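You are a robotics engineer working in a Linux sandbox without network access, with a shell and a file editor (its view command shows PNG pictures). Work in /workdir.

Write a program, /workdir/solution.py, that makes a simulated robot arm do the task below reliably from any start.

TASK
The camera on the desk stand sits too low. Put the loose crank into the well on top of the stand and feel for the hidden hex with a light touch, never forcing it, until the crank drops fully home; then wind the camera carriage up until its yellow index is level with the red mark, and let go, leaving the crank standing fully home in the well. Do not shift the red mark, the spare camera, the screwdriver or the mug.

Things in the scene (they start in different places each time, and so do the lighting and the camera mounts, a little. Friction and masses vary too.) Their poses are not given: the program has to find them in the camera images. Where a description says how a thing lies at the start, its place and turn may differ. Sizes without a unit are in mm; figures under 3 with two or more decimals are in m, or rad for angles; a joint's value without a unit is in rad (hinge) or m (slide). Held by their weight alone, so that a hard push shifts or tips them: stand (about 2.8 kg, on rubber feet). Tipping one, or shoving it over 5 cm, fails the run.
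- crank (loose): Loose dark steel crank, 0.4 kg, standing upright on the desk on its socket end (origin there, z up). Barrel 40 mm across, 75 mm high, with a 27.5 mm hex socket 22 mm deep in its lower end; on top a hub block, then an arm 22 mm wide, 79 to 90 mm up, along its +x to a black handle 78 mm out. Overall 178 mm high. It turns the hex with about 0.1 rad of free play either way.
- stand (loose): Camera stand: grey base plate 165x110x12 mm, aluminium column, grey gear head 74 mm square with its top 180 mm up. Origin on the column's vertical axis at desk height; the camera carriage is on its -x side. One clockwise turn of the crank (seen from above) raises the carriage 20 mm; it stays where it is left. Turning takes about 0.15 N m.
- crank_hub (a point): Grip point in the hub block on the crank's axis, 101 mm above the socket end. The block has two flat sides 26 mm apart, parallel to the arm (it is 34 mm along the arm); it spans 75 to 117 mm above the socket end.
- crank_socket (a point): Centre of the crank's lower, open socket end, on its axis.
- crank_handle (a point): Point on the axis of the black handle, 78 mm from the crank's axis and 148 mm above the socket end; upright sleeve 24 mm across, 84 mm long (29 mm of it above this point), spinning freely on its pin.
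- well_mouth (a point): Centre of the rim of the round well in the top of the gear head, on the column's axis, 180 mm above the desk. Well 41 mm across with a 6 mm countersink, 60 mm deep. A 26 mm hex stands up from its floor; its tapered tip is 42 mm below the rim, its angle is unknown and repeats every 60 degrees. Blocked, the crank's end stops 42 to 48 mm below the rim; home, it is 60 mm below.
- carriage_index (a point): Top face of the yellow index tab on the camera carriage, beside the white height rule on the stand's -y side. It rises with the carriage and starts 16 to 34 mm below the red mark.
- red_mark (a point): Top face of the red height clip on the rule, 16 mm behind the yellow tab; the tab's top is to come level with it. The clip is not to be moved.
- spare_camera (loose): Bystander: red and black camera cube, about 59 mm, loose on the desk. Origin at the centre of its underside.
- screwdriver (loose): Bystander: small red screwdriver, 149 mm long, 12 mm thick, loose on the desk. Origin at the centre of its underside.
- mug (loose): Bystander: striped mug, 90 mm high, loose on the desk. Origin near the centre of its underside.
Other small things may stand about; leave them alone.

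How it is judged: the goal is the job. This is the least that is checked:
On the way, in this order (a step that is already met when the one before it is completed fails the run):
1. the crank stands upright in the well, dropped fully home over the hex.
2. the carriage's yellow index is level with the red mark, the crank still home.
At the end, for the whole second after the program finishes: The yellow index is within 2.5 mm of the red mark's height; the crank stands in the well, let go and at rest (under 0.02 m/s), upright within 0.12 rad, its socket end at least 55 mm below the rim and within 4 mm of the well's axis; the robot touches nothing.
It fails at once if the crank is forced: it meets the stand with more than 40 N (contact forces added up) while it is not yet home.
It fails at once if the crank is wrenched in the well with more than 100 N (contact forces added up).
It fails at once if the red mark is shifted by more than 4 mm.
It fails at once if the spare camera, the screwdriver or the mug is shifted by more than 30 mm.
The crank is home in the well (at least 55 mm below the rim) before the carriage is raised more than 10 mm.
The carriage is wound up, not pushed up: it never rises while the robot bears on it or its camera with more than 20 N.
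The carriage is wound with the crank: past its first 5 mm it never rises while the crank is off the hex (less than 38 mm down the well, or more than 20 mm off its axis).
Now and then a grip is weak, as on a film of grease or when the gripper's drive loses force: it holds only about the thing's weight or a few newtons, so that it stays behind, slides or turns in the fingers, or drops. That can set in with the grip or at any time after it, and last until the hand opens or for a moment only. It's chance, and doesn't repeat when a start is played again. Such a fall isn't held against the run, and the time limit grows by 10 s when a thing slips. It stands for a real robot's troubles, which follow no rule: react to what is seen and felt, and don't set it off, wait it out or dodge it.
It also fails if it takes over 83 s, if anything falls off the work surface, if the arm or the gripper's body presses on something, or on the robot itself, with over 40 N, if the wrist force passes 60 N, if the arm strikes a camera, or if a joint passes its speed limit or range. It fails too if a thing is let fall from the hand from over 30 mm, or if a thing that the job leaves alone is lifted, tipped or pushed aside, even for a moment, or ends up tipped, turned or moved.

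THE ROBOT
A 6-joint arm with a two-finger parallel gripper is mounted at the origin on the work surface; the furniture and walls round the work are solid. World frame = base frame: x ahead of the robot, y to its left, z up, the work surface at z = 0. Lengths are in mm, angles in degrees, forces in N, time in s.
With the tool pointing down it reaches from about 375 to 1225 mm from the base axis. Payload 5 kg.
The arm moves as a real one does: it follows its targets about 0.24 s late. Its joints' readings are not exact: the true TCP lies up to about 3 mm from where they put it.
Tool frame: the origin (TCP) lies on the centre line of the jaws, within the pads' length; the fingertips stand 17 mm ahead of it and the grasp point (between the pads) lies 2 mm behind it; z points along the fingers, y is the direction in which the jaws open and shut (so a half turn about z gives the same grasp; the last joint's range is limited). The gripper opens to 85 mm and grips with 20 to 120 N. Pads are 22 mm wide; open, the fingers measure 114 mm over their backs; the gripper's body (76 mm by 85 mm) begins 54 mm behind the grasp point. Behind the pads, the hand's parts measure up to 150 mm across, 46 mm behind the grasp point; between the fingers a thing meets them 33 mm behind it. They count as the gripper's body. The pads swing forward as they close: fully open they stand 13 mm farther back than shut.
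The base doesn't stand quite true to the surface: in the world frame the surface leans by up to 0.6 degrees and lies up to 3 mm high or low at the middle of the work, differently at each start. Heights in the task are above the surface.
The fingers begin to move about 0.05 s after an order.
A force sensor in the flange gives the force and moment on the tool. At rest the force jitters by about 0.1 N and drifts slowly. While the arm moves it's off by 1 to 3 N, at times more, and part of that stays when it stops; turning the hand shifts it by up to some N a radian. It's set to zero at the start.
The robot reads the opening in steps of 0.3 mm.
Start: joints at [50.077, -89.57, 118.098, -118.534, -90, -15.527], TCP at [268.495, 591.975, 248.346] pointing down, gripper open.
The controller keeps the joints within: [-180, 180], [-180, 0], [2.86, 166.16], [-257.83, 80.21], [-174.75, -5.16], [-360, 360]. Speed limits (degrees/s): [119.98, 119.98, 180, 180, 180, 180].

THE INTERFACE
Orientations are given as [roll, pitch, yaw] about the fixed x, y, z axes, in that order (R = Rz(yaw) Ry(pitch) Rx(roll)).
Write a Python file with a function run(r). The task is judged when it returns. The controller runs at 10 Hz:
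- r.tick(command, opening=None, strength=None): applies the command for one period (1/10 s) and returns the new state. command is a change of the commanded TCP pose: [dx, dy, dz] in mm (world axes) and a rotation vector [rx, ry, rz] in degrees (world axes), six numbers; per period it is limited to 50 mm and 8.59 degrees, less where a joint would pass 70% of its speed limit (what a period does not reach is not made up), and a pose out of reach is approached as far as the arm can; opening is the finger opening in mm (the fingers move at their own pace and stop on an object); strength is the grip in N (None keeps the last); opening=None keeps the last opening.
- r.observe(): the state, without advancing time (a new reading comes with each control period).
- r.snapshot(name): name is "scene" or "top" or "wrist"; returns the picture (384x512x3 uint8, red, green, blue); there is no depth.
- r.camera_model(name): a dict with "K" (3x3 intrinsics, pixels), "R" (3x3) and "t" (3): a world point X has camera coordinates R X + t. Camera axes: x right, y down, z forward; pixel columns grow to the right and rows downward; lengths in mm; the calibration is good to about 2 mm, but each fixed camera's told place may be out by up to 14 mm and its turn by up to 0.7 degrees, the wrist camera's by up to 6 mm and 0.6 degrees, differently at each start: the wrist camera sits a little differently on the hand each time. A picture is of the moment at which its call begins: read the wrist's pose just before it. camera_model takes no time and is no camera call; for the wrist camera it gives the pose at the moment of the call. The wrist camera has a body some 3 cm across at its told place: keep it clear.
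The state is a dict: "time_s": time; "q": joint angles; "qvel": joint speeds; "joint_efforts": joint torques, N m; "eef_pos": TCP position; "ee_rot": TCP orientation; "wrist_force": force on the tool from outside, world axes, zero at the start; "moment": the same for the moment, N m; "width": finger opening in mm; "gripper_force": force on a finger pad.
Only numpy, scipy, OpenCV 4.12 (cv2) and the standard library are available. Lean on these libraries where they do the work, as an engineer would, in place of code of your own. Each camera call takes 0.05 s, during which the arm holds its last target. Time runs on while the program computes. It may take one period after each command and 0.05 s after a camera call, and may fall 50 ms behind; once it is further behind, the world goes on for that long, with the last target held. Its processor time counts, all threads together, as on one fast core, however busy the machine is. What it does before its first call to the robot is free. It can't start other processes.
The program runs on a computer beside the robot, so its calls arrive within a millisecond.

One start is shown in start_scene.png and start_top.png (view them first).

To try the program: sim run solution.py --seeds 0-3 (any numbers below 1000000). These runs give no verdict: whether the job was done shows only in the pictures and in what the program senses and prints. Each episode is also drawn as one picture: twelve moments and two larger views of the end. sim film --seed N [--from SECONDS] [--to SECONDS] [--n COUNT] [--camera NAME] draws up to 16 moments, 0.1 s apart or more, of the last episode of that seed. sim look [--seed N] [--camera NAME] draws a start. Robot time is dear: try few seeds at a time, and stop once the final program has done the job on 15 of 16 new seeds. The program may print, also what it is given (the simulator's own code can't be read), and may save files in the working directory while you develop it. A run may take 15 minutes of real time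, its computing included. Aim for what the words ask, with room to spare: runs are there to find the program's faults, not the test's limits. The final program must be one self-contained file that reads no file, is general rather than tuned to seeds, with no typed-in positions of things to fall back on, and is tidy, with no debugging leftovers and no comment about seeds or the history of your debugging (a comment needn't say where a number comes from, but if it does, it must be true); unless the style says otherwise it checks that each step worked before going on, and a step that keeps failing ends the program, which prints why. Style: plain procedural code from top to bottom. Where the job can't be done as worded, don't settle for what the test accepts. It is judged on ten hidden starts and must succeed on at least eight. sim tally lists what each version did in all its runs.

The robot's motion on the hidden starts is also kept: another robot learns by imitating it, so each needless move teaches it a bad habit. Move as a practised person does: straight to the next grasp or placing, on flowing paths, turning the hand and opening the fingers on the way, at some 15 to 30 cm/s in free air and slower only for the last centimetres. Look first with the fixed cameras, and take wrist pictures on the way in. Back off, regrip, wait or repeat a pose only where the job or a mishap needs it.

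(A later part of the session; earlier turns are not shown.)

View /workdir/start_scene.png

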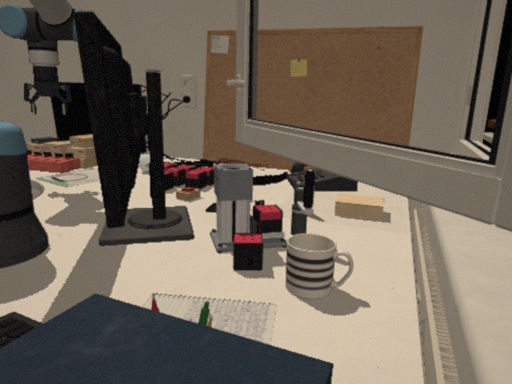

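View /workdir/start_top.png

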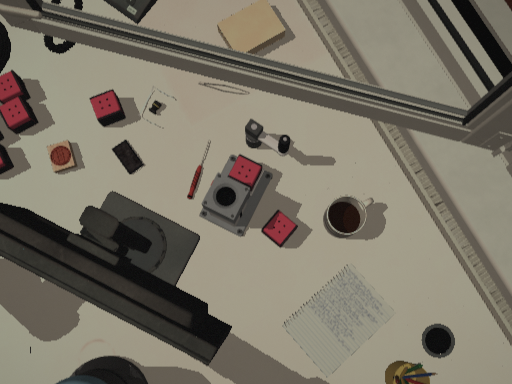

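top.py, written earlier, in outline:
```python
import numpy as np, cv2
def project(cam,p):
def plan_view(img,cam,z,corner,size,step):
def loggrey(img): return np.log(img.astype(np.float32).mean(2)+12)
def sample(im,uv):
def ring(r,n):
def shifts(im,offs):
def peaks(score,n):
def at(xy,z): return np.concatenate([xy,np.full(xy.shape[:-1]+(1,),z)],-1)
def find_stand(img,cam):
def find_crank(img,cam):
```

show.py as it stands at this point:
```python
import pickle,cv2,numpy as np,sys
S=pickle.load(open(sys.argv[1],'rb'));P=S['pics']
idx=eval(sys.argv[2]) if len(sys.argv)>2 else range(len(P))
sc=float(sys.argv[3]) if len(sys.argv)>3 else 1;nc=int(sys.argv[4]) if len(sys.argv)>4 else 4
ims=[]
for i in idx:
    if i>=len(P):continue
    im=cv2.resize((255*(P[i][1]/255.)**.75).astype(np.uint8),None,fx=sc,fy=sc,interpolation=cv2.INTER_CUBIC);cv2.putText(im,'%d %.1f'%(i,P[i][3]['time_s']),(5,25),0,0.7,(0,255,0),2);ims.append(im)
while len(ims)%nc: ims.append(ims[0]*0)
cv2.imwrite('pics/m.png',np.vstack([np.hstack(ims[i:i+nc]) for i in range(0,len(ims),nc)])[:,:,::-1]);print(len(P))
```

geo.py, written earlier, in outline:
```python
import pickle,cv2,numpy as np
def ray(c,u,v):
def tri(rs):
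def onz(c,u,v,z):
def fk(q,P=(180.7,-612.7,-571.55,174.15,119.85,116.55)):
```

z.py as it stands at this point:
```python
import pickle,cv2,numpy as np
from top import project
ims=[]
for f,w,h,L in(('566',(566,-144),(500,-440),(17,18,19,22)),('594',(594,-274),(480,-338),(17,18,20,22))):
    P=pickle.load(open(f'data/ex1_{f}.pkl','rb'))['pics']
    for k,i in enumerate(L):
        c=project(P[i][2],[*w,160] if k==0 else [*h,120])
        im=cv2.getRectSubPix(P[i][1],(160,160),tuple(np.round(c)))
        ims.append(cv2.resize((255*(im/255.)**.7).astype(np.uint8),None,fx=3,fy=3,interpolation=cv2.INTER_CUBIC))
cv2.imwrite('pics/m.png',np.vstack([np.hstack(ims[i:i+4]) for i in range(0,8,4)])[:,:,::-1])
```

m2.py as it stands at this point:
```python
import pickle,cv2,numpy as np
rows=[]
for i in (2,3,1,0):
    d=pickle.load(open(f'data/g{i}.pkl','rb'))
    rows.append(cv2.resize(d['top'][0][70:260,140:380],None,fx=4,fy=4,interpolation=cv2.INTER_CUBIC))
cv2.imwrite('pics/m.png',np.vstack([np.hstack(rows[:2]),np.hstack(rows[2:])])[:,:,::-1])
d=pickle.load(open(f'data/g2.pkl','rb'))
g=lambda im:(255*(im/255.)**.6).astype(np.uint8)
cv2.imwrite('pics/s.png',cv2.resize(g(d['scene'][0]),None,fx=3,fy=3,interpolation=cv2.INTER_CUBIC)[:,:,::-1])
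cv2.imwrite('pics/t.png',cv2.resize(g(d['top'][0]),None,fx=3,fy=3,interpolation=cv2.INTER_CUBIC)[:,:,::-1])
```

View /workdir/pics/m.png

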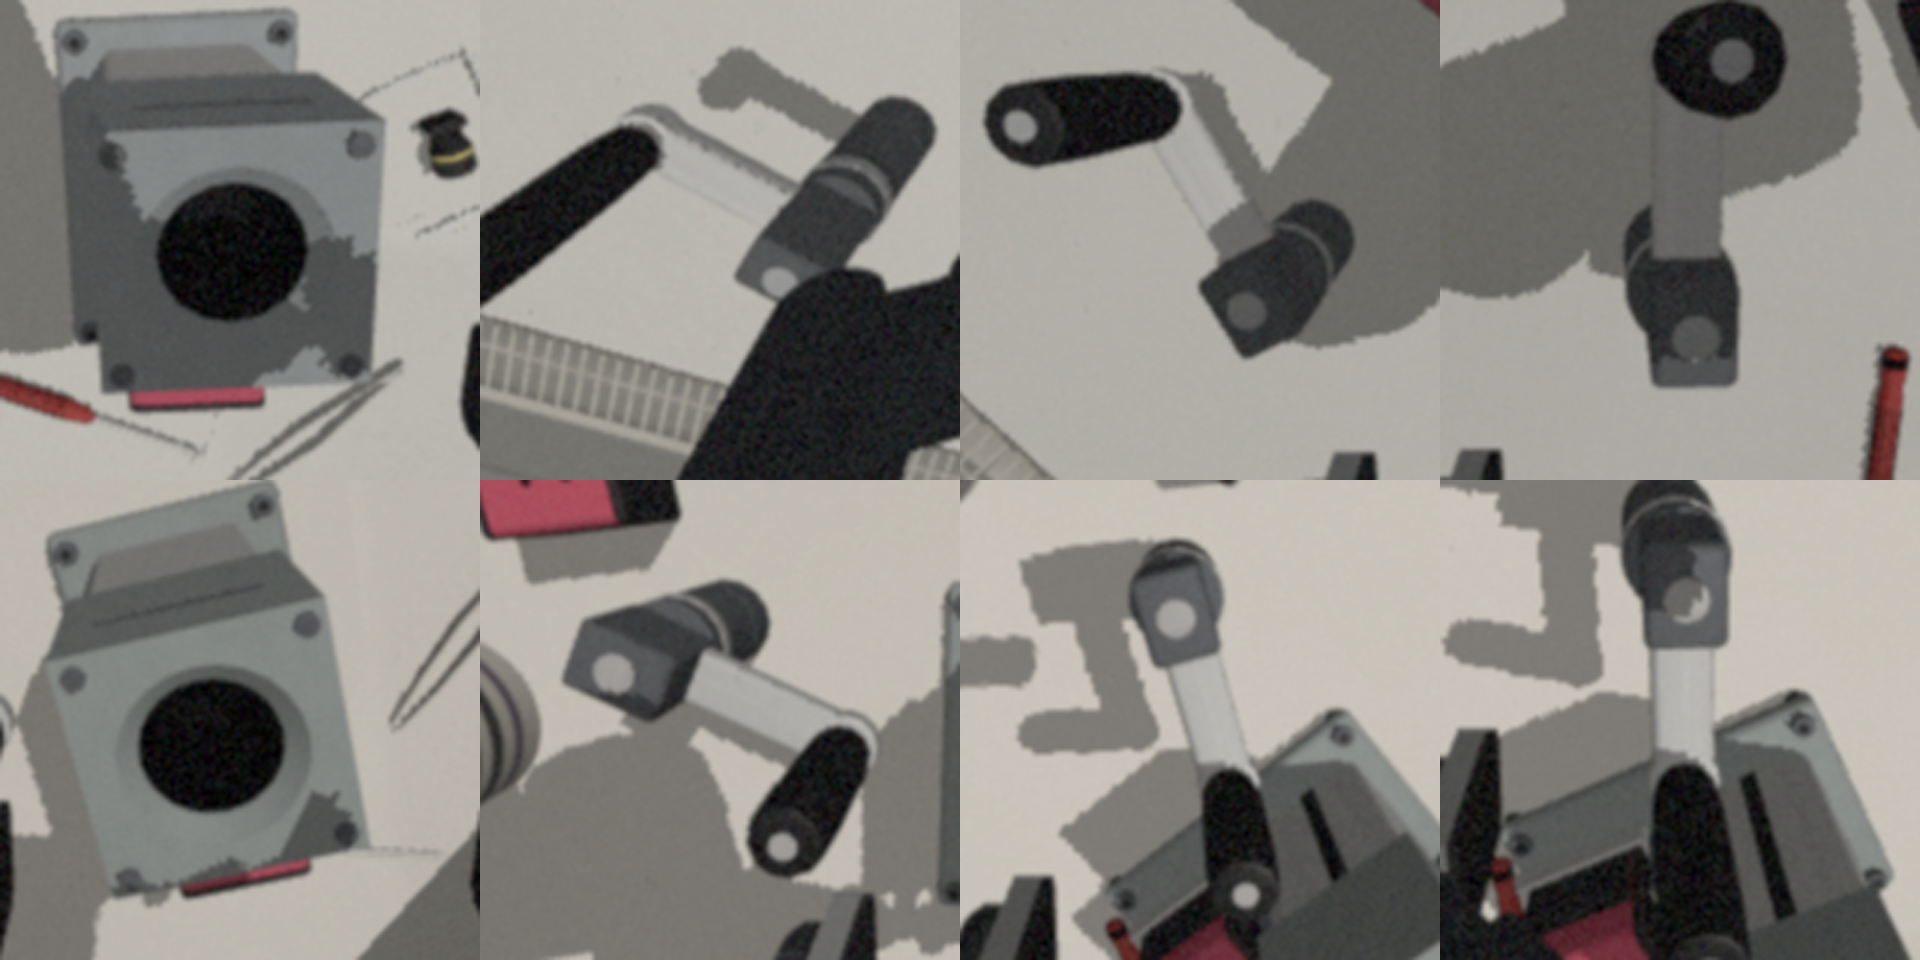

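```bash
cd /workdir; cat > clr.py <<'E'
import numpy as np
from scipy.spatial.transform import Rotation
np.set_printoptions(precision=0,suppress=True,linewidth=200)
def rot(p): return Rotation.from_euler('ZXY',[p[3],180,p[4]],degrees=True).as_matrix()
Z=np.array([0,0,1.])
def arm(p):
    R=rot(p);a=R[:,2];w3=p[:3]-272*a
    q1=np.arctan2(w3[1],w3[0])-np.arcsin(174.15/np.hypot(*w3[:2]))
    f=np.array([np.cos(q1),np.sin(q1),0]);l=np.cross(Z,f)
    u=np.cross(a,l);u/=np.linalg.norm(u)
    w2=w3-119.85*u
    d=np.array([w2@f,w2[2]-180.7]);n=np.linalg.norm(d)
    e=np.arctan2(d[1],d[0])+np.arccos((612.7**2+n*n-571.55**2)/(2*612.7*n))
    sh=180.7*Z;el=sh+612.7*(np.cos(e)*f+np.sin(e)*Z);w1=w2-174.15*l
    return dict(upper=(sh+176*l,el+176*l,60),fore=(el+39*l,w1+39*l,45),w1=(w1+9*l,w2,50),w2=(w2-30*u,w3+10*u,47),w3=(w3,p[:3]-90*a,46),
      cam=(p[:3]+R@[73,-19,-127],)*2+(25,),fing=(p[:3]+R@[0,-55,-48],p[:3]+R@[0,55,-48],20))
N=np.array([.894,-.447,0]);T=np.array([.447,.894,0])
def box(P,lo,hi):
    Q=np.stack([P@N,P@T,P[:,2]],1);d=np.maximum(lo-Q,Q-hi)
    return np.linalg.norm(np.maximum(d,0),axis=1)+np.minimum(d.max(1),0)
def obs(P):
    return dict(mon=np.minimum(box(P,[219,-170,400],[255,380,463]),box(P,[225,-170,100],[272,380,420])),post=box(P,[275,50,0],[365,160,390]),sash=((667+.257*(P[:,1]+309)-P[:,0])*.9685))
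def clear(p):
    o=[]
    for k,(a,b,r) in arm(np.array(p,float)).items():
        for n,d in obs(np.linspace(a,b,20)).items(): o.append((round(d.min()-r),k,n))
    return sorted(o)
if __name__=='__main__':
    import pickle;from top import *
    for i in range(24):
        img,cam=pickle.load(open(f'data/s{i}.pkl','rb'))['top'];cam={k:np.array(v) for k,v in cam.items()}
        w,y,s=find_stand(img,cam);h,a,c=find_crank(img,cam);a=np.degrees(a)
        if i in(14,20): h=h+78*np.array([np.cos(np.radians(a)),np.sin(np.radians(a))]);a+=180
        print(i,h,round(a),clear([*h,103,a,0])[:2],clear([*h,103,a+180,0])[0],'| well',clear([*w,221,180,0])[0])
        if clear([*h,103,a,0])[0][0]<15: print('     tilt',[(t,clear([*h,103,a,t])[0][0]) for t in range(-40,50,10)])
E
python3 clr.py
```

```text
0 [ 530. -432.] 196 [(21, 'upper', 'mon'), (47, 'w2', 'sash')] (21, 'upper', 'mon') | well (70, 'w2', 'post')
1 [ 432. -480.] 48 [(14, 'upper', 'mon'), (37, 'fore', 'mon')] (14, 'upper', 'mon') | well (52, 'fore', 'mon')
     tilt [(-40, 13), (-30, 20), (-20, 22), (-10, 20), (0, 14), (10, 6), (20, -4), (30, -14), (40, -24)]
2 [ 450. -342.] 8 [(1, 'fore', 'mon'), (51, 'w1', 'mon')] (1, 'fore', 'mon') | well (23, 'w2', 'sash')
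     tilt [(-40, -14), (-30, 21), (-20, 58), (-10, 32), (0, 1), (10, -31), (20, -57), (30, -47), (40, -48)]
3 [ 342. -398.] 106 [(-45, 'fore', 'mon'), (9, 'w1', 'mon')] (-45, 'fore', 'mon') | well (64, 'w2', 'post')
     tilt [(-40, -72), (-30, -71), (-20, -66), (-10, -57), (0, -45), (10, -7), (20, 20), (30, 3), (40, -14)]
4 [ 466. -382.] 116 [(24, 'fore', 'mon'), (46, 'upper', 'mon')] (24, 'fore', 'mon') | well (36, 'fore', 'mon')
5 [ 506. -310.] 346 [(29, 'fore', 'mon'), (51, 'w2', 'post')] (29, 'fore', 'mon') | well (58, 'fore', 'mon')
6 [ 458. -338.] 346 [(6, 'fore', 'mon'), (53, 'w2', 'post')] (6, 'fore', 'mon') | well (47, 'fore', 'mon')
     tilt [(-40, -34), (-30, 5), (-20, 47), (-10, 43), (0, 6), (10, -36), (20, -62), (30, -64), (40, -71)]
7 [ 460. -272.] 256 [(-15, 'fore', 'mon'), (-5, 'w2', 'post')] (-15, 'fore', 'mon') | well (54, 'fore', 'mon')
     tilt [(-40, 22), (-30, 15), (-20, 4), (-10, -5), (0, -15), (10, -31), (20, -43), (30, -53), (40, -62)]
8 [ 492. -430.] 208 [(26, 'upper', 'mon'), (55, 'fore', 'mon')] (26, 'upper', 'mon') | well (37, 'fore', 'mon')
9 [ 546. -394.] 94 [(24, 'fing', 'sash'), (32, 'upper', 'mon')] (24, 'fing', 'sash') | well (48, 'fore', 'mon')
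10 [ 360. -316.] 338 [(-63, 'fore', 'mon'), (-43, 'w1', 'mon')] (-63, 'fore', 'mon') | well (40, 'fore', 'mon')
     tilt [(-40, 34), (-30, 44), (-20, 9), (-10, -30), (0, -63), (10, -72), (20, -71), (30, -72), (40, -70)]
11 [ 356. -272.] 286 [(-69, 'w1', 'mon'), (-68, 'fore', 'mon')] (-69, 'w1', 'mon') | well (44, 'fore', 'mon')
     tilt [(-40, 24), (-30, 2), (-20, -25), (-10, -54), (0, -69), (10, -73), (20, -73), (30, -72), (40, -69)]
12 [ 530. -454.] 54 [(13, 'upper', 'mon'), (25, 'fing', 'sash')] (13, 'upper', 'mon') | well (56, 'fore', 'mon')
     tilt [(-40, -24), (-30, -9), (-20, 7), (-10, 18), (0, 13), (10, 5), (20, -4), (30, -15), (40, -27)]
13 [ 328. -312.] 306 [(-64, 'w1', 'mon'), (-58, 'fore', 'mon')] (-64, 'w1', 'mon') | well (59, 'fore', 'mon')
     tilt [(-40, 18), (-30, 16), (-20, -18), (-10, -52), (0, -64), (10, -72), (20, -72), (30, -68), (40, -70)]
14 [ 468. -404.] 244 [(33, 'fore', 'mon'), (38, 'upper', 'mon')] (33, 'fore', 'mon') | well (59, 'fore', 'mon')
15 [ 432. -436.] 78 [(20, 'fore', 'mon'), (29, 'upper', 'mon')] (20, 'fore', 'mon') | well (73, 'w2', 'post')
16 [ 506. -422.] 86 [(27, 'upper', 'mon'), (54, 'fing', 'sash')] (27, 'upper', 'mon') | well (44, 'fore', 'mon')
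17 [ 480. -330.] 166 [(17, 'fore', 'mon'), (54, 'w2', 'post')] (17, 'fore', 'mon') | well (57, 'fore', 'mon')
18 [ 418. -372.] 148 [(-12, 'fore', 'mon'), (41, 'w1', 'mon')] (-12, 'fore', 'mon') | well (54, 'fore', 'mon')
     tilt [(-40, -71), (-30, -73), (-20, -66), (-10, -44), (0, -12), (10, 29), (20, 34), (30, 18), (40, -3)]
19 [ 480. -298.] 146 [(9, 'fore', 'mon'), (26, 'w2', 'post')] (9, 'fore', 'mon') | well (60, 'w2', 'post')
     tilt [(-40, -72), (-30, -67), (-20, -59), (-10, -34), (0, 9), (10, 47), (20, 41), (30, 1), (40, -34)]
20 [ 397. -390.] 418 [(-18, 'fore', 'mon'), (39, 'w1', 'mon')] (-18, 'fore', 'mon') | well (54, 'fore', 'mon')
     tilt [(-40, -8), (-30, -13), (-20, -18), (-10, -20), (0, -18), (10, -14), (20, 3), (30, 9), (40, -5)]
21 [ 494. -400.] 40 [(36, 'upper', 'mon'), (47, 'fore', 'mon')] (36, 'upper', 'mon') | well (61, 'w2', 'post')
22 [ 470. -300.] 218 [(2, 'fore', 'mon'), (23, 'w2', 'post')] (2, 'fore', 'mon') | well (52, 'fore', 'mon')
     tilt [(-40, -45), (-30, -41), (-20, -30), (-10, -17), (0, 2), (10, 18), (20, 35), (30, 50), (40, 30)]
23 [ 512. -294.] 326 [(28, 'fore', 'mon'), (43, 'w2', 'post')] (28, 'fore', 'mon') | well (50, 'fore', 'mon')
```

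```bash
cd /workdir; cat > ex2_.py <<'E'
def probe(r,S,d,n,name):
    for i in range(5): s=step(r,S,S['p'])
    f0=s['wrist_force'];e0=s['joint_efforts'];p0=S['p'].copy()
    for i in range(n):
        s=step(r,S,S['p']+np.r_[d,0,0])
        if np.linalg.norm(s['wrist_force']-f0)>4 or np.abs(s['joint_efforts']-e0).max()>12:
            print(name,'contact',s['eef_pos'],s['wrist_force']-f0,s['joint_efforts']-e0);break
    else: print(name,'none',s['eef_pos'],s['wrist_force']-f0)
    snap(r,S);snap(r,S,'scene');snap(r,S,'top')
    go(r,S,[p0])
def run(r):
    np.set_printoptions(precision=1,suppress=True)
    s=r.observe();S={'p':np.r_[s['eef_pos'],s['ee_rot'][2],0],'log':[],'pics':[]}
    go(r,S,[[330,450,480,65,0],[359,189,530,65,0],[359,189,500,65,0]],opening=0,every=3)
    probe(r,S,[0,0,-.8],55,'monitor top')
    go(r,S,[[380,180,520,70,0],[560,120,500,75.6,0],[620,80,300,75.6,0],[670,73,150,75.6,0]],every=3)
    probe(r,S,[.775,-.2,0],55,'sash frame')
    pickle.dump(S,open('data/ex2.pkl','wb'))
E
(sed '/^if __name__/,$d' top.py; cat mot.py ex2_.py) > ex2.py; sim run ex2.py --seeds 0
```

```text
seed 0: stopped at 11.69 s: the arm or the gripper's body pressed on something with over 40 N (arm wrist2 on window_c11) (11.69 s)
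  peaks (forces smoothed over 0.04 s; joint_speed as a share of its limit): {'wrist_N': 17.14, 'joint_speed': 0.31}
  printed:
    monitor top contact [359.  189.  480.3] [-0.  -0.   5.6] [ 0.2  1.6  2.9  0.3  0.1 -0. ]
    sash frame contact [675.1  71.6 149.7] [-0.5  0.5 -0.4] [ -2.1  13.9 -10.3  -0.6   0.3   0.1]
seed 0 drawn, picture: /workdir/pics/film_27_0.png
1 run
```

```bash
cd /workdir; python3 show.py data/ex2.pkl "range(14,60)" 1 4 2>&1; cat > fit.py <<'E'
import numpy as np, cv2
from scipy.spatial.transform import Rotation
from scipy.optimize import least_squares
from top import project, sample, ring, at
def circle(cx,r,z,n,pol):
    d=ring(1,n);return np.column_stack([at(d*r+[cx,0],z),at(d[:,::-1]*[-1,1],0),np.full(n,pol)])
def outline(x0,x1,y0,y1,z,n,pol=0):
    c=np.array([[x0,y0],[x1,y0],[x1,y1],[x0,y1],[x0,y0]],float);o=[]
    for a,b in zip(c,c[1:]):
        for s in np.linspace(.15,.85,n): o.append([*(a+s*(b-a)),z,*(b-a)/np.linalg.norm(b-a),0,pol])
    return np.array(o)
def rz(a): return np.array([[np.cos(a),-np.sin(a),0],[np.sin(a),np.cos(a),0],[0,0,1]])
def edge_normals(cam,P,T):
    uv=project(cam,P);t=project(cam,P+T)-uv;t/=np.linalg.norm(t,axis=1)[:,None]
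    return uv,t[:,::-1]*[-1,1]   # outward when seen from above
def measure(g,uv,n,pol,reach):
    s=np.arange(-reach-.5,reach+.6,.5);t=n[:,::-1]*[-1,1]
    pr=sum(sample(g,(uv+k*t)[:,None]+n[:,None]*s[:,None]) for k in(-1,0,1))/3
    d=pr[:,2:]-pr[:,:-2];d=np.where(pol[:,None]==0,np.abs(d),d*pol[:,None])
    k=d[:,1:-1].argmax(1)+1;i=np.arange(len(k));a,b,c=d[i,k-1],d[i,k],d[i,k+1]
    ok=(b>3)&(b>=a)&(b>=c)
    off=s[k+1]+.25*(a-c)/np.minimum(a-2*b+c,-1e-6)
    return uv+n*off[:,None],ok
E
cat > f1.py <<'E'
from fit import *
import pickle
np.set_printoptions(precision=2,suppress=True,linewidth=200)
def truecam(c,x):
    D=Rotation.from_rotvec(x[3:6],degrees=True).as_matrix();return dict(K=c['K'],R=D@c['R'],t=D@(c['t']-x[:3]))
def models(x):
    g=x[14:]
    return [np.vstack([circle(0,g[0],g[1],32,1),outline(-g[2],g[2],-g[2],g[2],180,8)]),np.vstack([circle(0,g[3],g[4],16,-1),circle(78,g[5],g[6],16,-1),outline(-17,17,-13,13,117,4)])]
def place(x,o):
    M=models(x)[o];p=x[6+4*o:10+4*o];R=rz(np.radians(p[3]));return M[:,:3]@R.T+p[:3],M[:,3:6]@R.T,M[:,6]
ims=[]
for f,x0,V in(('566',[566,-144,0,125,530,-432,0,196],[(15,0),(16,0),(17,0),(18,0),(19,1),(20,1),(21,1),(22,1)]),('594',[594,-274,0,123,450,-342,0,8],[(16,0),(17,0),(18,0),(19,0),(20,0),(18,1),(19,1),(20,1),(21,1),(22,1)])):
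    P=pickle.load(open(f'data/ex1_{f}.pkl','rb'))['pics']
    x=np.r_[np.zeros(6),x0,20.5,174,37,7,117.5,4.5,178];pri=x.copy();sig=np.r_[3,3,3,.3,.3,.3,20,20,3,5,20,20,3,5,.5,1,.5,2,1,2,1]
    G={i:cv2.cvtColor(P[i][1],cv2.COLOR_RGB2GRAY).astype(np.float32) for i,o in V}
    for o in(0,1):
        best=[]
        for dx in np.arange(-30,31,1.5):
          for dy in np.arange(-30,31,1.5):
            y=x.copy();y[6+4*o:8+4*o]+=dx,dy;i=[v for v in V if v[1]==o][2][0]
            A,T,pol=place(y,o);uv,n=edge_normals(P[i][2],A,T);s=sample(G[i],uv[:,None]+n[:,None]*[[-1.5],[1.5]]);d=np.log(s[:,1]+10)-np.log(s[:,0]+10)
            best.append((np.where(pol==0,abs(d)*.3,d*pol).sum(),dx,dy))
        x[6+4*o:8+4*o]+=max(best)[1:]
    for reach in(7,5,3,2,2):
        obs=[]
        for i,o in V:
            A,T,pol=place(x,o);uv,n=edge_normals(truecam(P[i][2],x),A,T);m,ok=measure(G[i],uv,n,pol,reach);obs.append((i,o,m,n,ok))
        def res(x): return np.concatenate([((project(truecam(P[i][2],x),place(x,o)[0])-m)*n).sum(1)[ok]/.4 for i,o,m,n,ok in obs]+[(x-pri)/sig])
        s=least_squares(res,x,loss='cauchy',f_scale=1.5);x=s.x
    print(x[:6],x[6:14],x[14:],np.median(abs(s.fun))*.4);print(np.sqrt(np.diag(np.linalg.inv(s.jac.T@s.jac))))
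    for i,o,m,n,ok in obs:
        A=place(x,o)[0];uv=project(truecam(P[i][2],x),A);e=((uv-m)*n).sum(1)
        print(i,o,ok.mean().round(2),np.linalg.lstsq(n[ok&(abs(e)<1)],e[ok&(abs(e)<1)])[0])
        c=np.round(uv.mean(0));im=cv2.resize(cv2.getRectSubPix(P[i][1],(121,121),tuple(c)),None,fx=3,fy=3)
        for p in uv: cv2.circle(im,tuple(np.round((p-c+60)*3+1).astype(int)),1,(0,255,0),-1)
        ims.append(im)
    pickle.dump(x,open(f'data/x{f}.pkl','wb'))
cv2.imwrite('pics/s.png',np.vstack([np.hstack(ims[i:i+6]) for i in range(0,18,6)])[:,:,::-1])
E
python3 f1.py
```

View /workdir/pics/s.png

View /workdir/pics/film_27_0.png

```text
Traceback (most recent call last):
  File "/workdir/show.py", line 2, in <module>
    S=pickle.load(open(sys.argv[1],'rb'));P=S['pics']
                  ~~~~^^^^^^^^^^^^^^^^^^
FileNotFoundError: [Errno 2] No such file or directory: 'data/ex2.pkl'
[-3.83 -4.85  1.2  -0.   -0.51 -0.16] [ 555.11 -141.93    3.59  128.67  522.58 -430.04   -0.52  197.05] [ 20.12 173.4   37.01   6.85 121.03   3.92 180.92] 0.11795335767259954
[0.64 0.64 1.91 0.07 0.09 0.12 0.33 0.2  2.01 0.17 0.22 0.5  2.01 0.15 0.06 0.14 0.1  0.06 0.35 0.04 0.42]
15 0 0.92 [0.08 0.02]
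16 0 1.0 [-0.04  0.  ]
17 0 0.92 [-0.05 -0.03]
18 0 1.0 [0.01 0.05]
19 1 0.98 [-0.01  0.06]
20 1 0.9 [ 0.12 -0.09]
21 1 0.92 [ 0.02 -0.05]
22 1 0.92 [-0.06  0.06]
[-1.83 -4.01 -5.73 -0.04  0.19  0.38] [ 581.54 -275.29    3.59  123.64  437.2  -344.27    1.4     9.62] [ 20.19 173.68  37.1    6.7  120.96   3.9  180.38] 0.14257866909395878
[0.39 0.79 2.71 0.08 0.08 0.09 0.17 0.13 2.78 0.14 0.16 0.28 2.73 0.13 0.04 0.11 0.05 0.06 0.39 0.05 0.36]
16 0 0.98 [ 0.05 -0.08]
17 0 0.98 [-0.09 -0.06]
18 0 0.98 [-0.19 -0.01]
19 0 0.98 [0.21 0.14]
20 0 0.95 [-0.06  0.04]
18 1 0.98 [-0.19  0.18]
19 1 1.0 [0.36 0.04]
20 1 0.98 [0.12 0.06]
21 1 0.98 [-0.02 -0.13]
22 1 0.92 [-0.11 -0.19]
```

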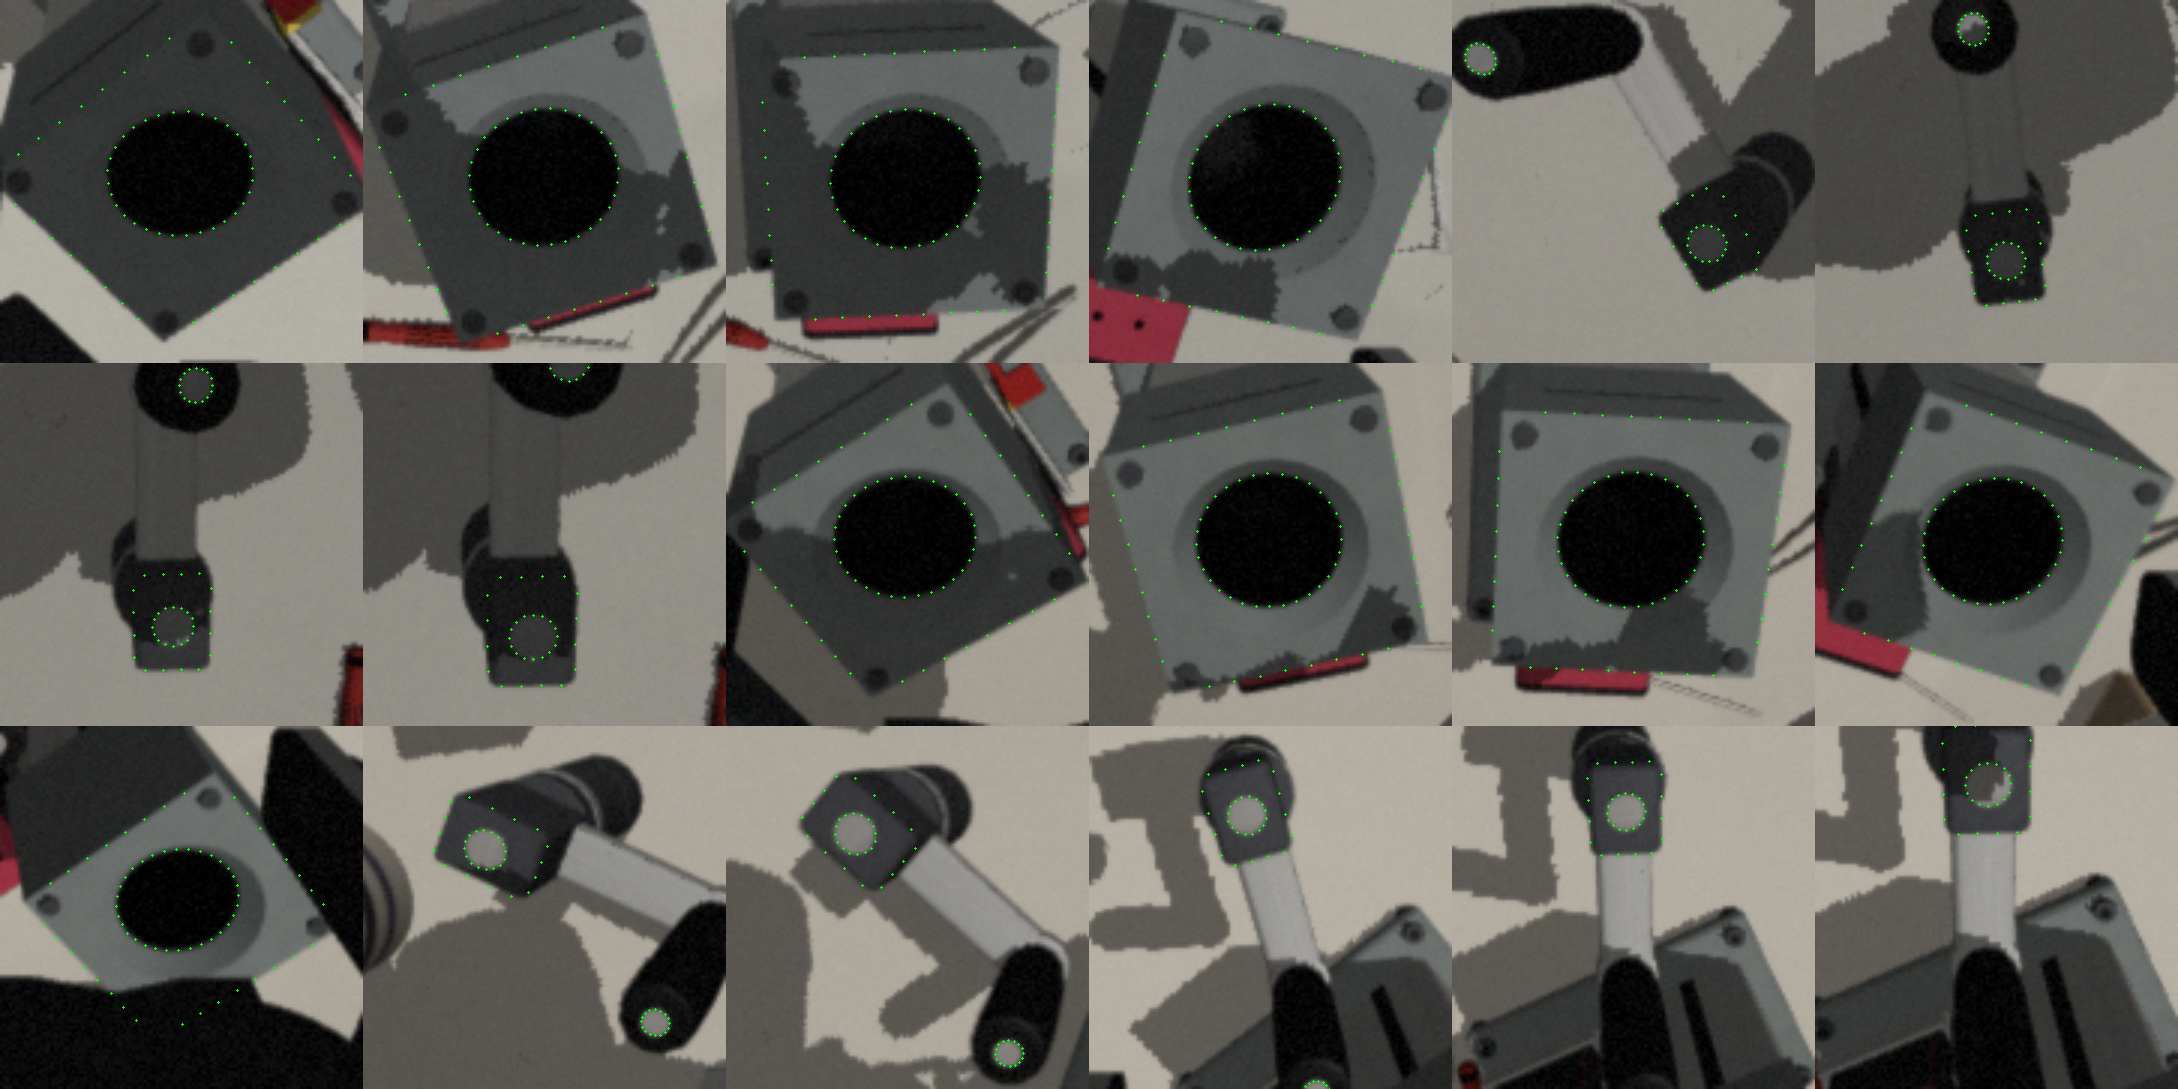

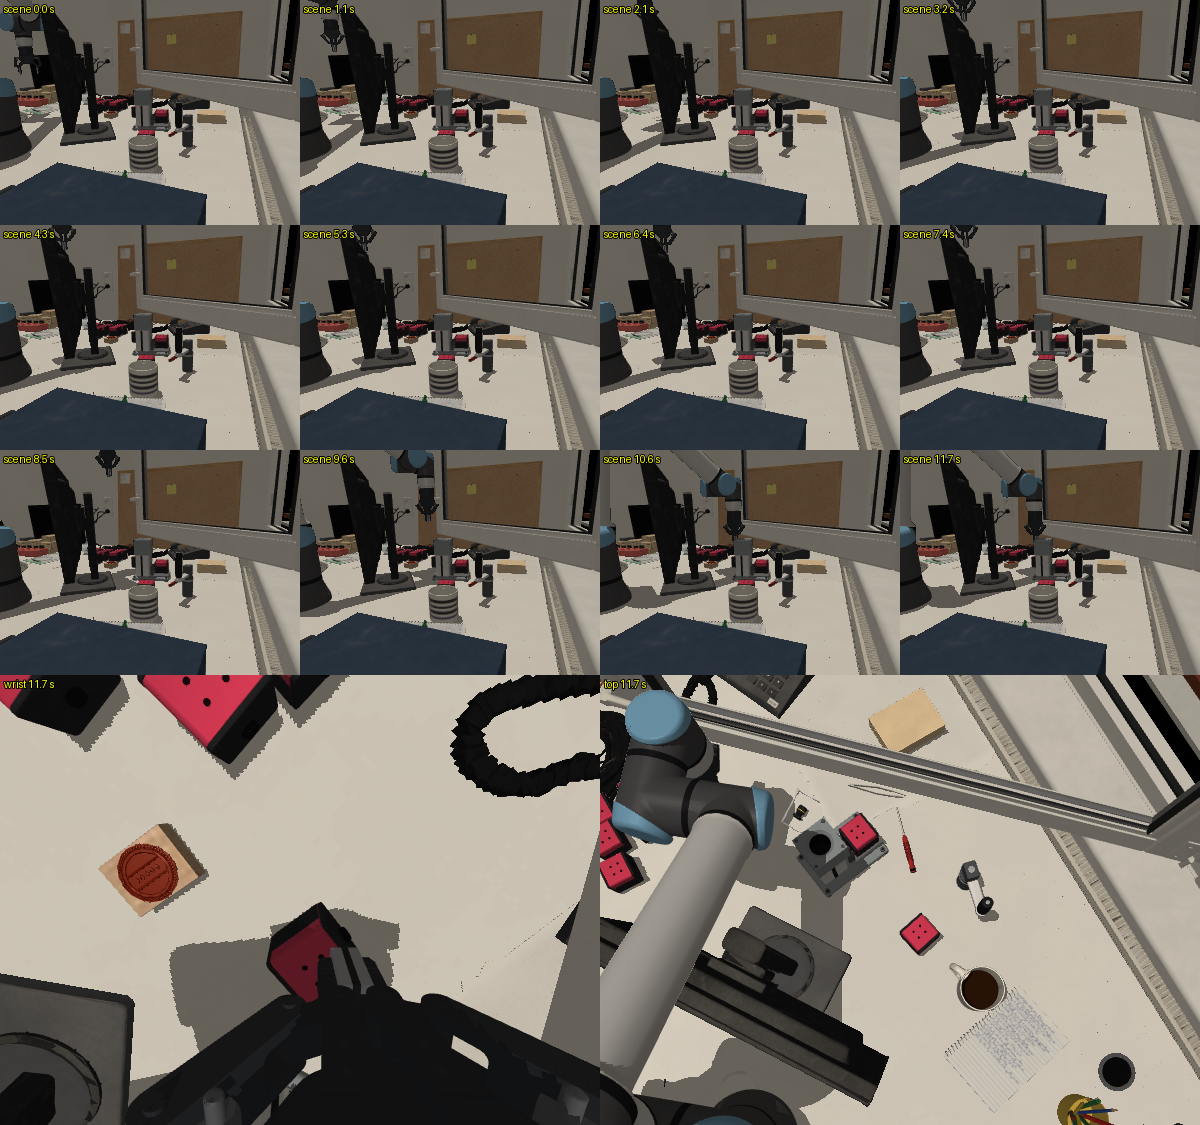

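```bash
cd /workdir; cat > f2.py <<'E'
from fit import *
import pickle
from geo import ray,tri
np.set_printoptions(precision=1,suppress=True,linewidth=200)
def truecam(c,x):
    D=Rotation.from_rotvec(x[3:6],degrees=True).as_matrix();return dict(K=c['K'],R=D@c['R'],t=D@(c['t']-x[:3]))
def standcam(f,i):
    P=pickle.load(open(f'data/ex1_{f}.pkl','rb'))['pics'];x=pickle.load(open(f'data/x{f}.pkl','rb'));c=truecam(P[i][2],x)
    return P[i][1],dict(K=c['K'],R=c['R']@rz(np.radians(x[9])),t=c['t']+c['R']@x[6:9])
def ctr(f,i):
    P=pickle.load(open(f'data/ex1_{f}.pkl','rb'))['pics'];w,y={'566':((566,-144),125),'594':((594,-274),123)}[f]
    return np.round(project(P[i][2],[*(w+rz(np.radians(y))[:2,:2]@[-25,-42]),80]))
if __name__=='__main__':
  def T(name,f,L):
    print(name,*tri([ray(standcam(f,i)[1],*(ctr(f,i)-39.5+(np.array(p)%480-2.5)/6)) for i,p in L]))
  T('flag -x inner','566',[(11,(202,282)),(12,(681,277)),(14,(1636,280)),(15,(198,752))])
  T('flag -x outer','566',[(11,(253,240)),(12,(738,240)),(14,(1695,238)),(15,(250,710))])
  T('flag +x outer','566',[(11,(205,198)),(12,(690,205)),(14,(1645,195)),(15,(207,661))])
  T('band +x end','566',[(11,(82,180)),(12,(556,182)),(14,(1512,175)),(15,(85,612))])
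  T('tab -x outer','566',[(11,(275,204)),(12,(760,188)),(14,(1714,203)),(15,(263,720)),(19,(665,722))])
  T('tab -x inner','566',[(12,(715,215)),(15,(205,775)),(19,(578,690))])
  T('flag -x inner','594',[(11,(1162,788)),(12,(1638,787)),(13,(192,1267)),(16,(1632,1272))])
  T('flag -x outer','594',[(11,(1208,750)),(12,(1688,748)),(13,(255,1230)),(16,(1692,1228))])
  T('tab -x outer','594',[(11,(1212,700)),(12,(1692,695)),(13,(256,1158)),(15,(1218,1175))])
  for f,i in(('566',12),('566',11),('594',13)):
    c=standcam(f,i)[1];print(-c['R'].T@c['t'])
E
python3 f2.py
```

```text
flag -x inner [-30.9 -39.7  77.6] [np.float64(0.42681132451338455), np.float64(0.2547700585608619), np.float64(0.20805160739338144), np.float64(0.286895876267963)]
flag -x outer [-32.  -53.   75.7] [np.float64(0.40542279131705794), np.float64(0.295416934422757), np.float64(0.19933605463043255), np.float64(0.6011372122693917)]
flag +x outer [-19.2 -52.6  73.1] [np.float64(0.07633803105860408), np.float64(0.3360511508525607), np.float64(0.1520244149453607), np.float64(0.47853385373662033)]
band +x end [  4.  -40.6  73.7] [np.float64(0.6352668050483057), np.float64(0.8824984812523575), np.float64(0.784806939243048), np.float64(0.7594183962577387)]
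tab -x outer [-42.2 -52.7  58.7] [np.float64(1.7454968558698838), np.float64(1.4441048685716527), np.float64(1.214052646932376), np.float64(1.2514087837991976), np.float64(5.047365026571306)]
tab -x inner [-48.4 -35.3  52.4] [np.float64(3.0475420688848853), np.float64(0.6633973581580292), np.float64(3.405364793577506)]
flag -x inner [-33.3 -38.9  80.2] [np.float64(0.4169981359892707), np.float64(0.381430192301916), np.float64(0.5170810042597787), np.float64(0.36162043853271464)]
flag -x outer [-32.3 -53.   79.5] [np.float64(1.356180022244152), np.float64(0.7262230726285174), np.float64(1.4276356826444347), np.float64(0.7361172158572986)]
tab -x outer [-46.3 -52.5  53.7] [np.float64(0.2581244936670376), np.float64(0.2982691969584336), np.float64(0.2804597554030182), np.float64(0.27800433125049334)]
[ 191.8 -195.8  248.5]
[ 182.9 -182.5  321.7]
[ 227.1 -162.3  254.2]
```

```bash
cd /workdir; cat > mc.py <<'E'
from clr import *
H=[(530,-432),(432,-480),(450,-342),(342,-398),(466,-382),(506,-310),(458,-338),(460,-272),(492,-430),(546,-394),(360,-316),(356,-272),(530,-454),(328,-312),(468,-404),(432,-436),(506,-422),(480,-330),(418,-372),(480,-298),(397,-390),(494,-400),(470,-300),(512,-294),(320,-280),(380,-440),(330,-460)]
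for h in H:
    row=[]
    for a in range(0,360,20):
        d=np.array([np.cos(np.radians(a)),np.sin(np.radians(a))])
        c=lambda xy,z,y,t:clear([*xy,z,y,t])[0][0]
        side=max([c(h,105,a+180,-t) for t in(0,10,20,30,40,50)]+[c(h,105,a+180,t) for t in(8,15)])
        ext=c(h-8*d,113,a+180,24)
        cross=max(c(h,112,a+s,t) for s in(90,-90) for t in(45,55))
        row.append('%4d '%side if side>=10 else '%4de'%ext if ext>=10 else '%4dx'%cross if cross>=10 else '%4d!'%max(side,ext,cross))
    print(h,''.join(row))
E
python3 mc.py
```

```text
(530, -432)   22   22   24   27   28   32   30   27   23   21   22   22   27   29   32   29   27   24 
(432, -480)   15   16   21   23   21   15   15   15   15   15   16   21   25   21   15   15   15   15 
(450, -342)   52   40   22   10   29   33   35   40   46   55   51   44    8!  22   39   43   47   52 
(342, -398)   22e   0!  11   10   19   20   23   28   25   38   34    5!  18e  18e  18e  10   27e  34e
(466, -382)   45   48   44   26   34   34   34   37   40   44   48   50   35   35   37   37   39   42 
(506, -310)   56   50   52   33   41   53   51   38   35   44   55   46   38   47   49   55   59   59 
(458, -338)   55   44   27   10   32   34   39   44   46   50   55   47   12   26   43   44   47   53 
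(460, -272)   40   26   16e  -1!  24   38   53   62   62   56   42   29  -14!  16e  24   37   45   46 
(492, -430)   27   28   32   36   37   33   31   27   27   27   28   31   37   35   32   27   27   27 
(546, -394)   33   33   31   23   22   31   31   26   24   30   30   31   25   24   33   40   38   35 
(360, -316)    9!   2!   8!  20x  11   16   33   41   44   55   50    8!  20x  39x  59x  15e  22e  21e
(356, -272)   16x  17x  23x  37x  56x  19   28   38   53   54   40   23x  37x  56x  54x  23x   7!   6!
(530, -454)   14   14   16   20   23   24   22   19   16   14   14   14   20   23   24   22   19   17 
(328, -312)    4!   5!  12x  12   12   12   16   26   42   45   26   12x  26x  45x  51x  11x  10x   6!
(468, -404)   37   40   45   34   33   33   33   33   33   36   40   45   41   33   33   33   33   34 
(432, -436)   29   32   37   20   20   20   20   21   24   28   32   37   25   21   20   21   23   26 
(506, -422)   28   29   32   37   39   35   34   32   30   28   29   32   38   40   36   31   28   28 
(480, -330)   52   55   39   21   36   42   51   54   56   52   44   46   25   36   43   44   49   51 
(418, -372)   39   26   18e  14   24   25   27   32   39   48   52   48    6!  13   30   35   39   45 
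(480, -298)   59   48   32   11   32   46   47   47   48   44   51   49   11   26   44   56   59   59 
(397, -390)   31   17    8!   9!  21   20   23   27   35   43   48   42   13e  12   26   30   34   39 
(494, -400)   37   38   43   47   38   37   37   37   37   37   38   42   48   37   37   37   37   37 
(470, -300)   54   42   25    4!  30   47   47   52   45   48   54   47    4!  21   38   52   59   59 
(512, -294)   56   50   52   34   46   52   50   36   34   43   55   44   35   45   52   54   58   59 
/workdir/clr.py:13: RuntimeWarning: invalid value encountered in arccos
  e=np.arctan2(d[1],d[0])+np.arccos((612.7**2+n*n-571.55**2)/(2*612.7*n))
Traceback (most recent call last):
  File "/workdir/mc.py", line 10, in <module>
    cross=max(c(h,112,a+s,t) for s in(90,-90) for t in(45,55))
  File "/workdir/mc.py", line 10, in <genexpr>
    cross=max(c(h,112,a+s,t) for s in(90,-90) for t in(45,55))
              ~^^^^^^^^^^^^^
  File "/workdir/mc.py", line 7, in <lambda>
    c=lambda xy,z,y,t:clear([*xy,z,y,t])[0][0]
                      ~~~~~^^^^^^^^^^^^^
  File "/workdir/clr.py", line 26, in clear
    for n,d in obs(np.linspace(a,b,20)).items(): o.append((round(d.min()-r),k,n))
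                                                           ~~~~~^^^^^^^^^^^
ValueError: cannot convert float NaN to integer
```

```bash
cd /workdir; cat > t2.py <<'E'
from top import *
import pickle,time
np.set_printoptions(precision=2,suppress=True,linewidth=200)
def find_crank(img,cam):
    g=loggrey(img)
    pv=plan_view(g,cam,118.5,CORNER,SIZE,STEP);s=shifts(pv,ring(10.5/STEP,8))
    uv,_=peaks(pv-s.mean(0)-s.std(0),10)
    xy=(CORNER+uv[:,None]*STEP+np.vstack([[0,0],ring(1.2,4)])).reshape(-1,2)
    # pattern of light and dark
    P=[];V=[]
    for c,r,n,z,v in((0,0,2,118.5,1),(0,3.5,6,118.5,1),(0,10.5,10,117,-.4),(78,.5,4,178,.7),(78,8,10,177,-1)):
        P+=list(at(ring(r,n)+[c,0],z));V+=[v]*n
    for x in(36,44,52): 
        for y in(-5,5):P+=[[x,y,90]];V+=[1]
    P=np.array(P);V=np.array(V)-np.mean(V);V/=np.linalg.norm(V)
    d=ring(1,180);pts=xy[:,None,None]+d[:,None]*P[:,:1]+(d[:,::-1]*[-1,1])[:,None]*P[:,1:2]
    s=sample(g,project(cam,np.concatenate([pts,np.broadcast_to(P[:,2:],pts.shape[:-1]+(1,))],-1)))
    s-=s.mean(2,keepdims=True);sc=s@V/(np.linalg.norm(s,axis=2)+.2)
    k,a=np.unravel_index(sc.argmax(),sc.shape)
    return xy[k],a*2,np.sort(sc.max(1).reshape(-1,5).max(1))[::-1][:3]
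for i in range(24):
    img,cam=pickle.load(open(f'data/s{i}.pkl','rb'))['top'];cam={k:np.array(v) for k,v in cam.items()}
    t=time.process_time();print(i,*find_crank(img,cam),round(time.process_time()-t,3))
from scipy.spatial.transform import Rotation
for f in('566','594'):
    L=pickle.load(open(f'data/ex1_{f}.pkl','rb'))['log']
    R=Rotation.from_euler('xyz',[s['ee_rot'] for p,s in L],degrees=True).as_matrix();F=np.array([s['wrist_force'] for p,s in L])
    A=(R-R[0]).reshape(-1,3);b=np.linalg.lstsq(A,F.ravel())[0];e=F-(A@b).reshape(-1,3);print(b,e.std(0),e.mean(0));print(e[::6].T)
E
python3 t2.py
```

```text
0 [ 530.  -433.2] 196 [0.92 0.65 0.64] 0.075
1 [ 432. -480.] 48 [0.91 0.66 0.66] 0.035
2 [ 450.  -340.8] 10 [0.92 0.69 0.67] 0.032
3 [ 342.  -396.8] 106 [0.92 0.59 0.59] 0.049
4 [ 464.8 -382. ] 114 [0.93 0.66 0.65] 0.033
5 [ 504.8 -310. ] 346 [0.93 0.68 0.67] 0.033
6 [ 456.8 -338. ] 346 [0.91 0.65 0.59] 0.034
7 [ 460. -272.] 256 [0.93 0.77 0.66] 0.034
8 [ 492.  -429.2] 208 [0.93 0.65 0.64] 0.032
9 [ 545.2 -394. ] 94 [0.93 0.76 0.66] 0.034
10 [ 360.  -317.2] 338 [0.9  0.63 0.62] 0.034
11 [ 354.8 -272. ] 288 [0.91 0.7  0.65] 0.033
12 [ 530. -454.] 54 [0.93 0.67 0.65] 0.034
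13 [ 326.8 -312. ] 306 [0.92 0.72 0.64] 0.034
14 [ 479.2 -410. ] 226 [0.9  0.74 0.68] 0.034
15 [ 432. -436.] 78 [0.91 0.76 0.68] 0.034
16 [ 506. -422.] 86 [0.93 0.76 0.67] 0.034
17 [ 478.  -328.8] 168 [0.91 0.67 0.59] 0.033
18 [ 416.8 -372. ] 148 [0.93 0.64 0.58] 0.034
19 [ 480.  -299.2] 144 [0.91 0.67 0.66] 0.034
20 [ 402.  -394.8] 70 [0.89 0.64 0.64] 0.034
21 [ 494. -400.] 40 [0.9  0.65 0.63] 0.034
22 [ 471.2 -300. ] 216 [0.93 0.65 0.61] 0.033
23 [ 510.8 -294. ] 328 [0.93 0.59 0.59] 0.033
[ 9.03 -1.79 -1.24] [0.82 0.96 1.03] [-0.26  0.19 -0.32]
[[-0.81 -1.41 -0.47 -0.09  0.68 -1.16  0.35 -0.28 -1.42 -1.78  0.05  0.2  -0.25]
 [ 0.32  0.    1.74  0.59 -0.65 -0.6  -0.56  0.09 -0.27 -1.38  1.32  0.53 -1.45]
 [-0.41 -0.82 -0.12  1.14  0.36 -2.06 -0.53 -0.72  1.1  -0.03  0.03 -1.78  1.26]]
[-0.06  1.76 -1.4 ] [0.93 0.82 0.94] [-0.06 -0.09  0.  ]
[[-0.53 -0.1   0.42 -1.75 -1.07 -0.37  1.07  0.14  0.1   1.52  0.94  0.68 -0.69 -1.24]
 [-0.02 -1.15  0.51 -0.32  1.95  0.09 -0.62 -0.2   0.78 -1.47 -0.89 -0.6   0.68  0.15]
 [-0.36  0.02 -1.35  0.49 -0.89  0.6  -0.01 -0.89 -0.69  0.13  0.15 -0.11  0.57 -0.03]]
```

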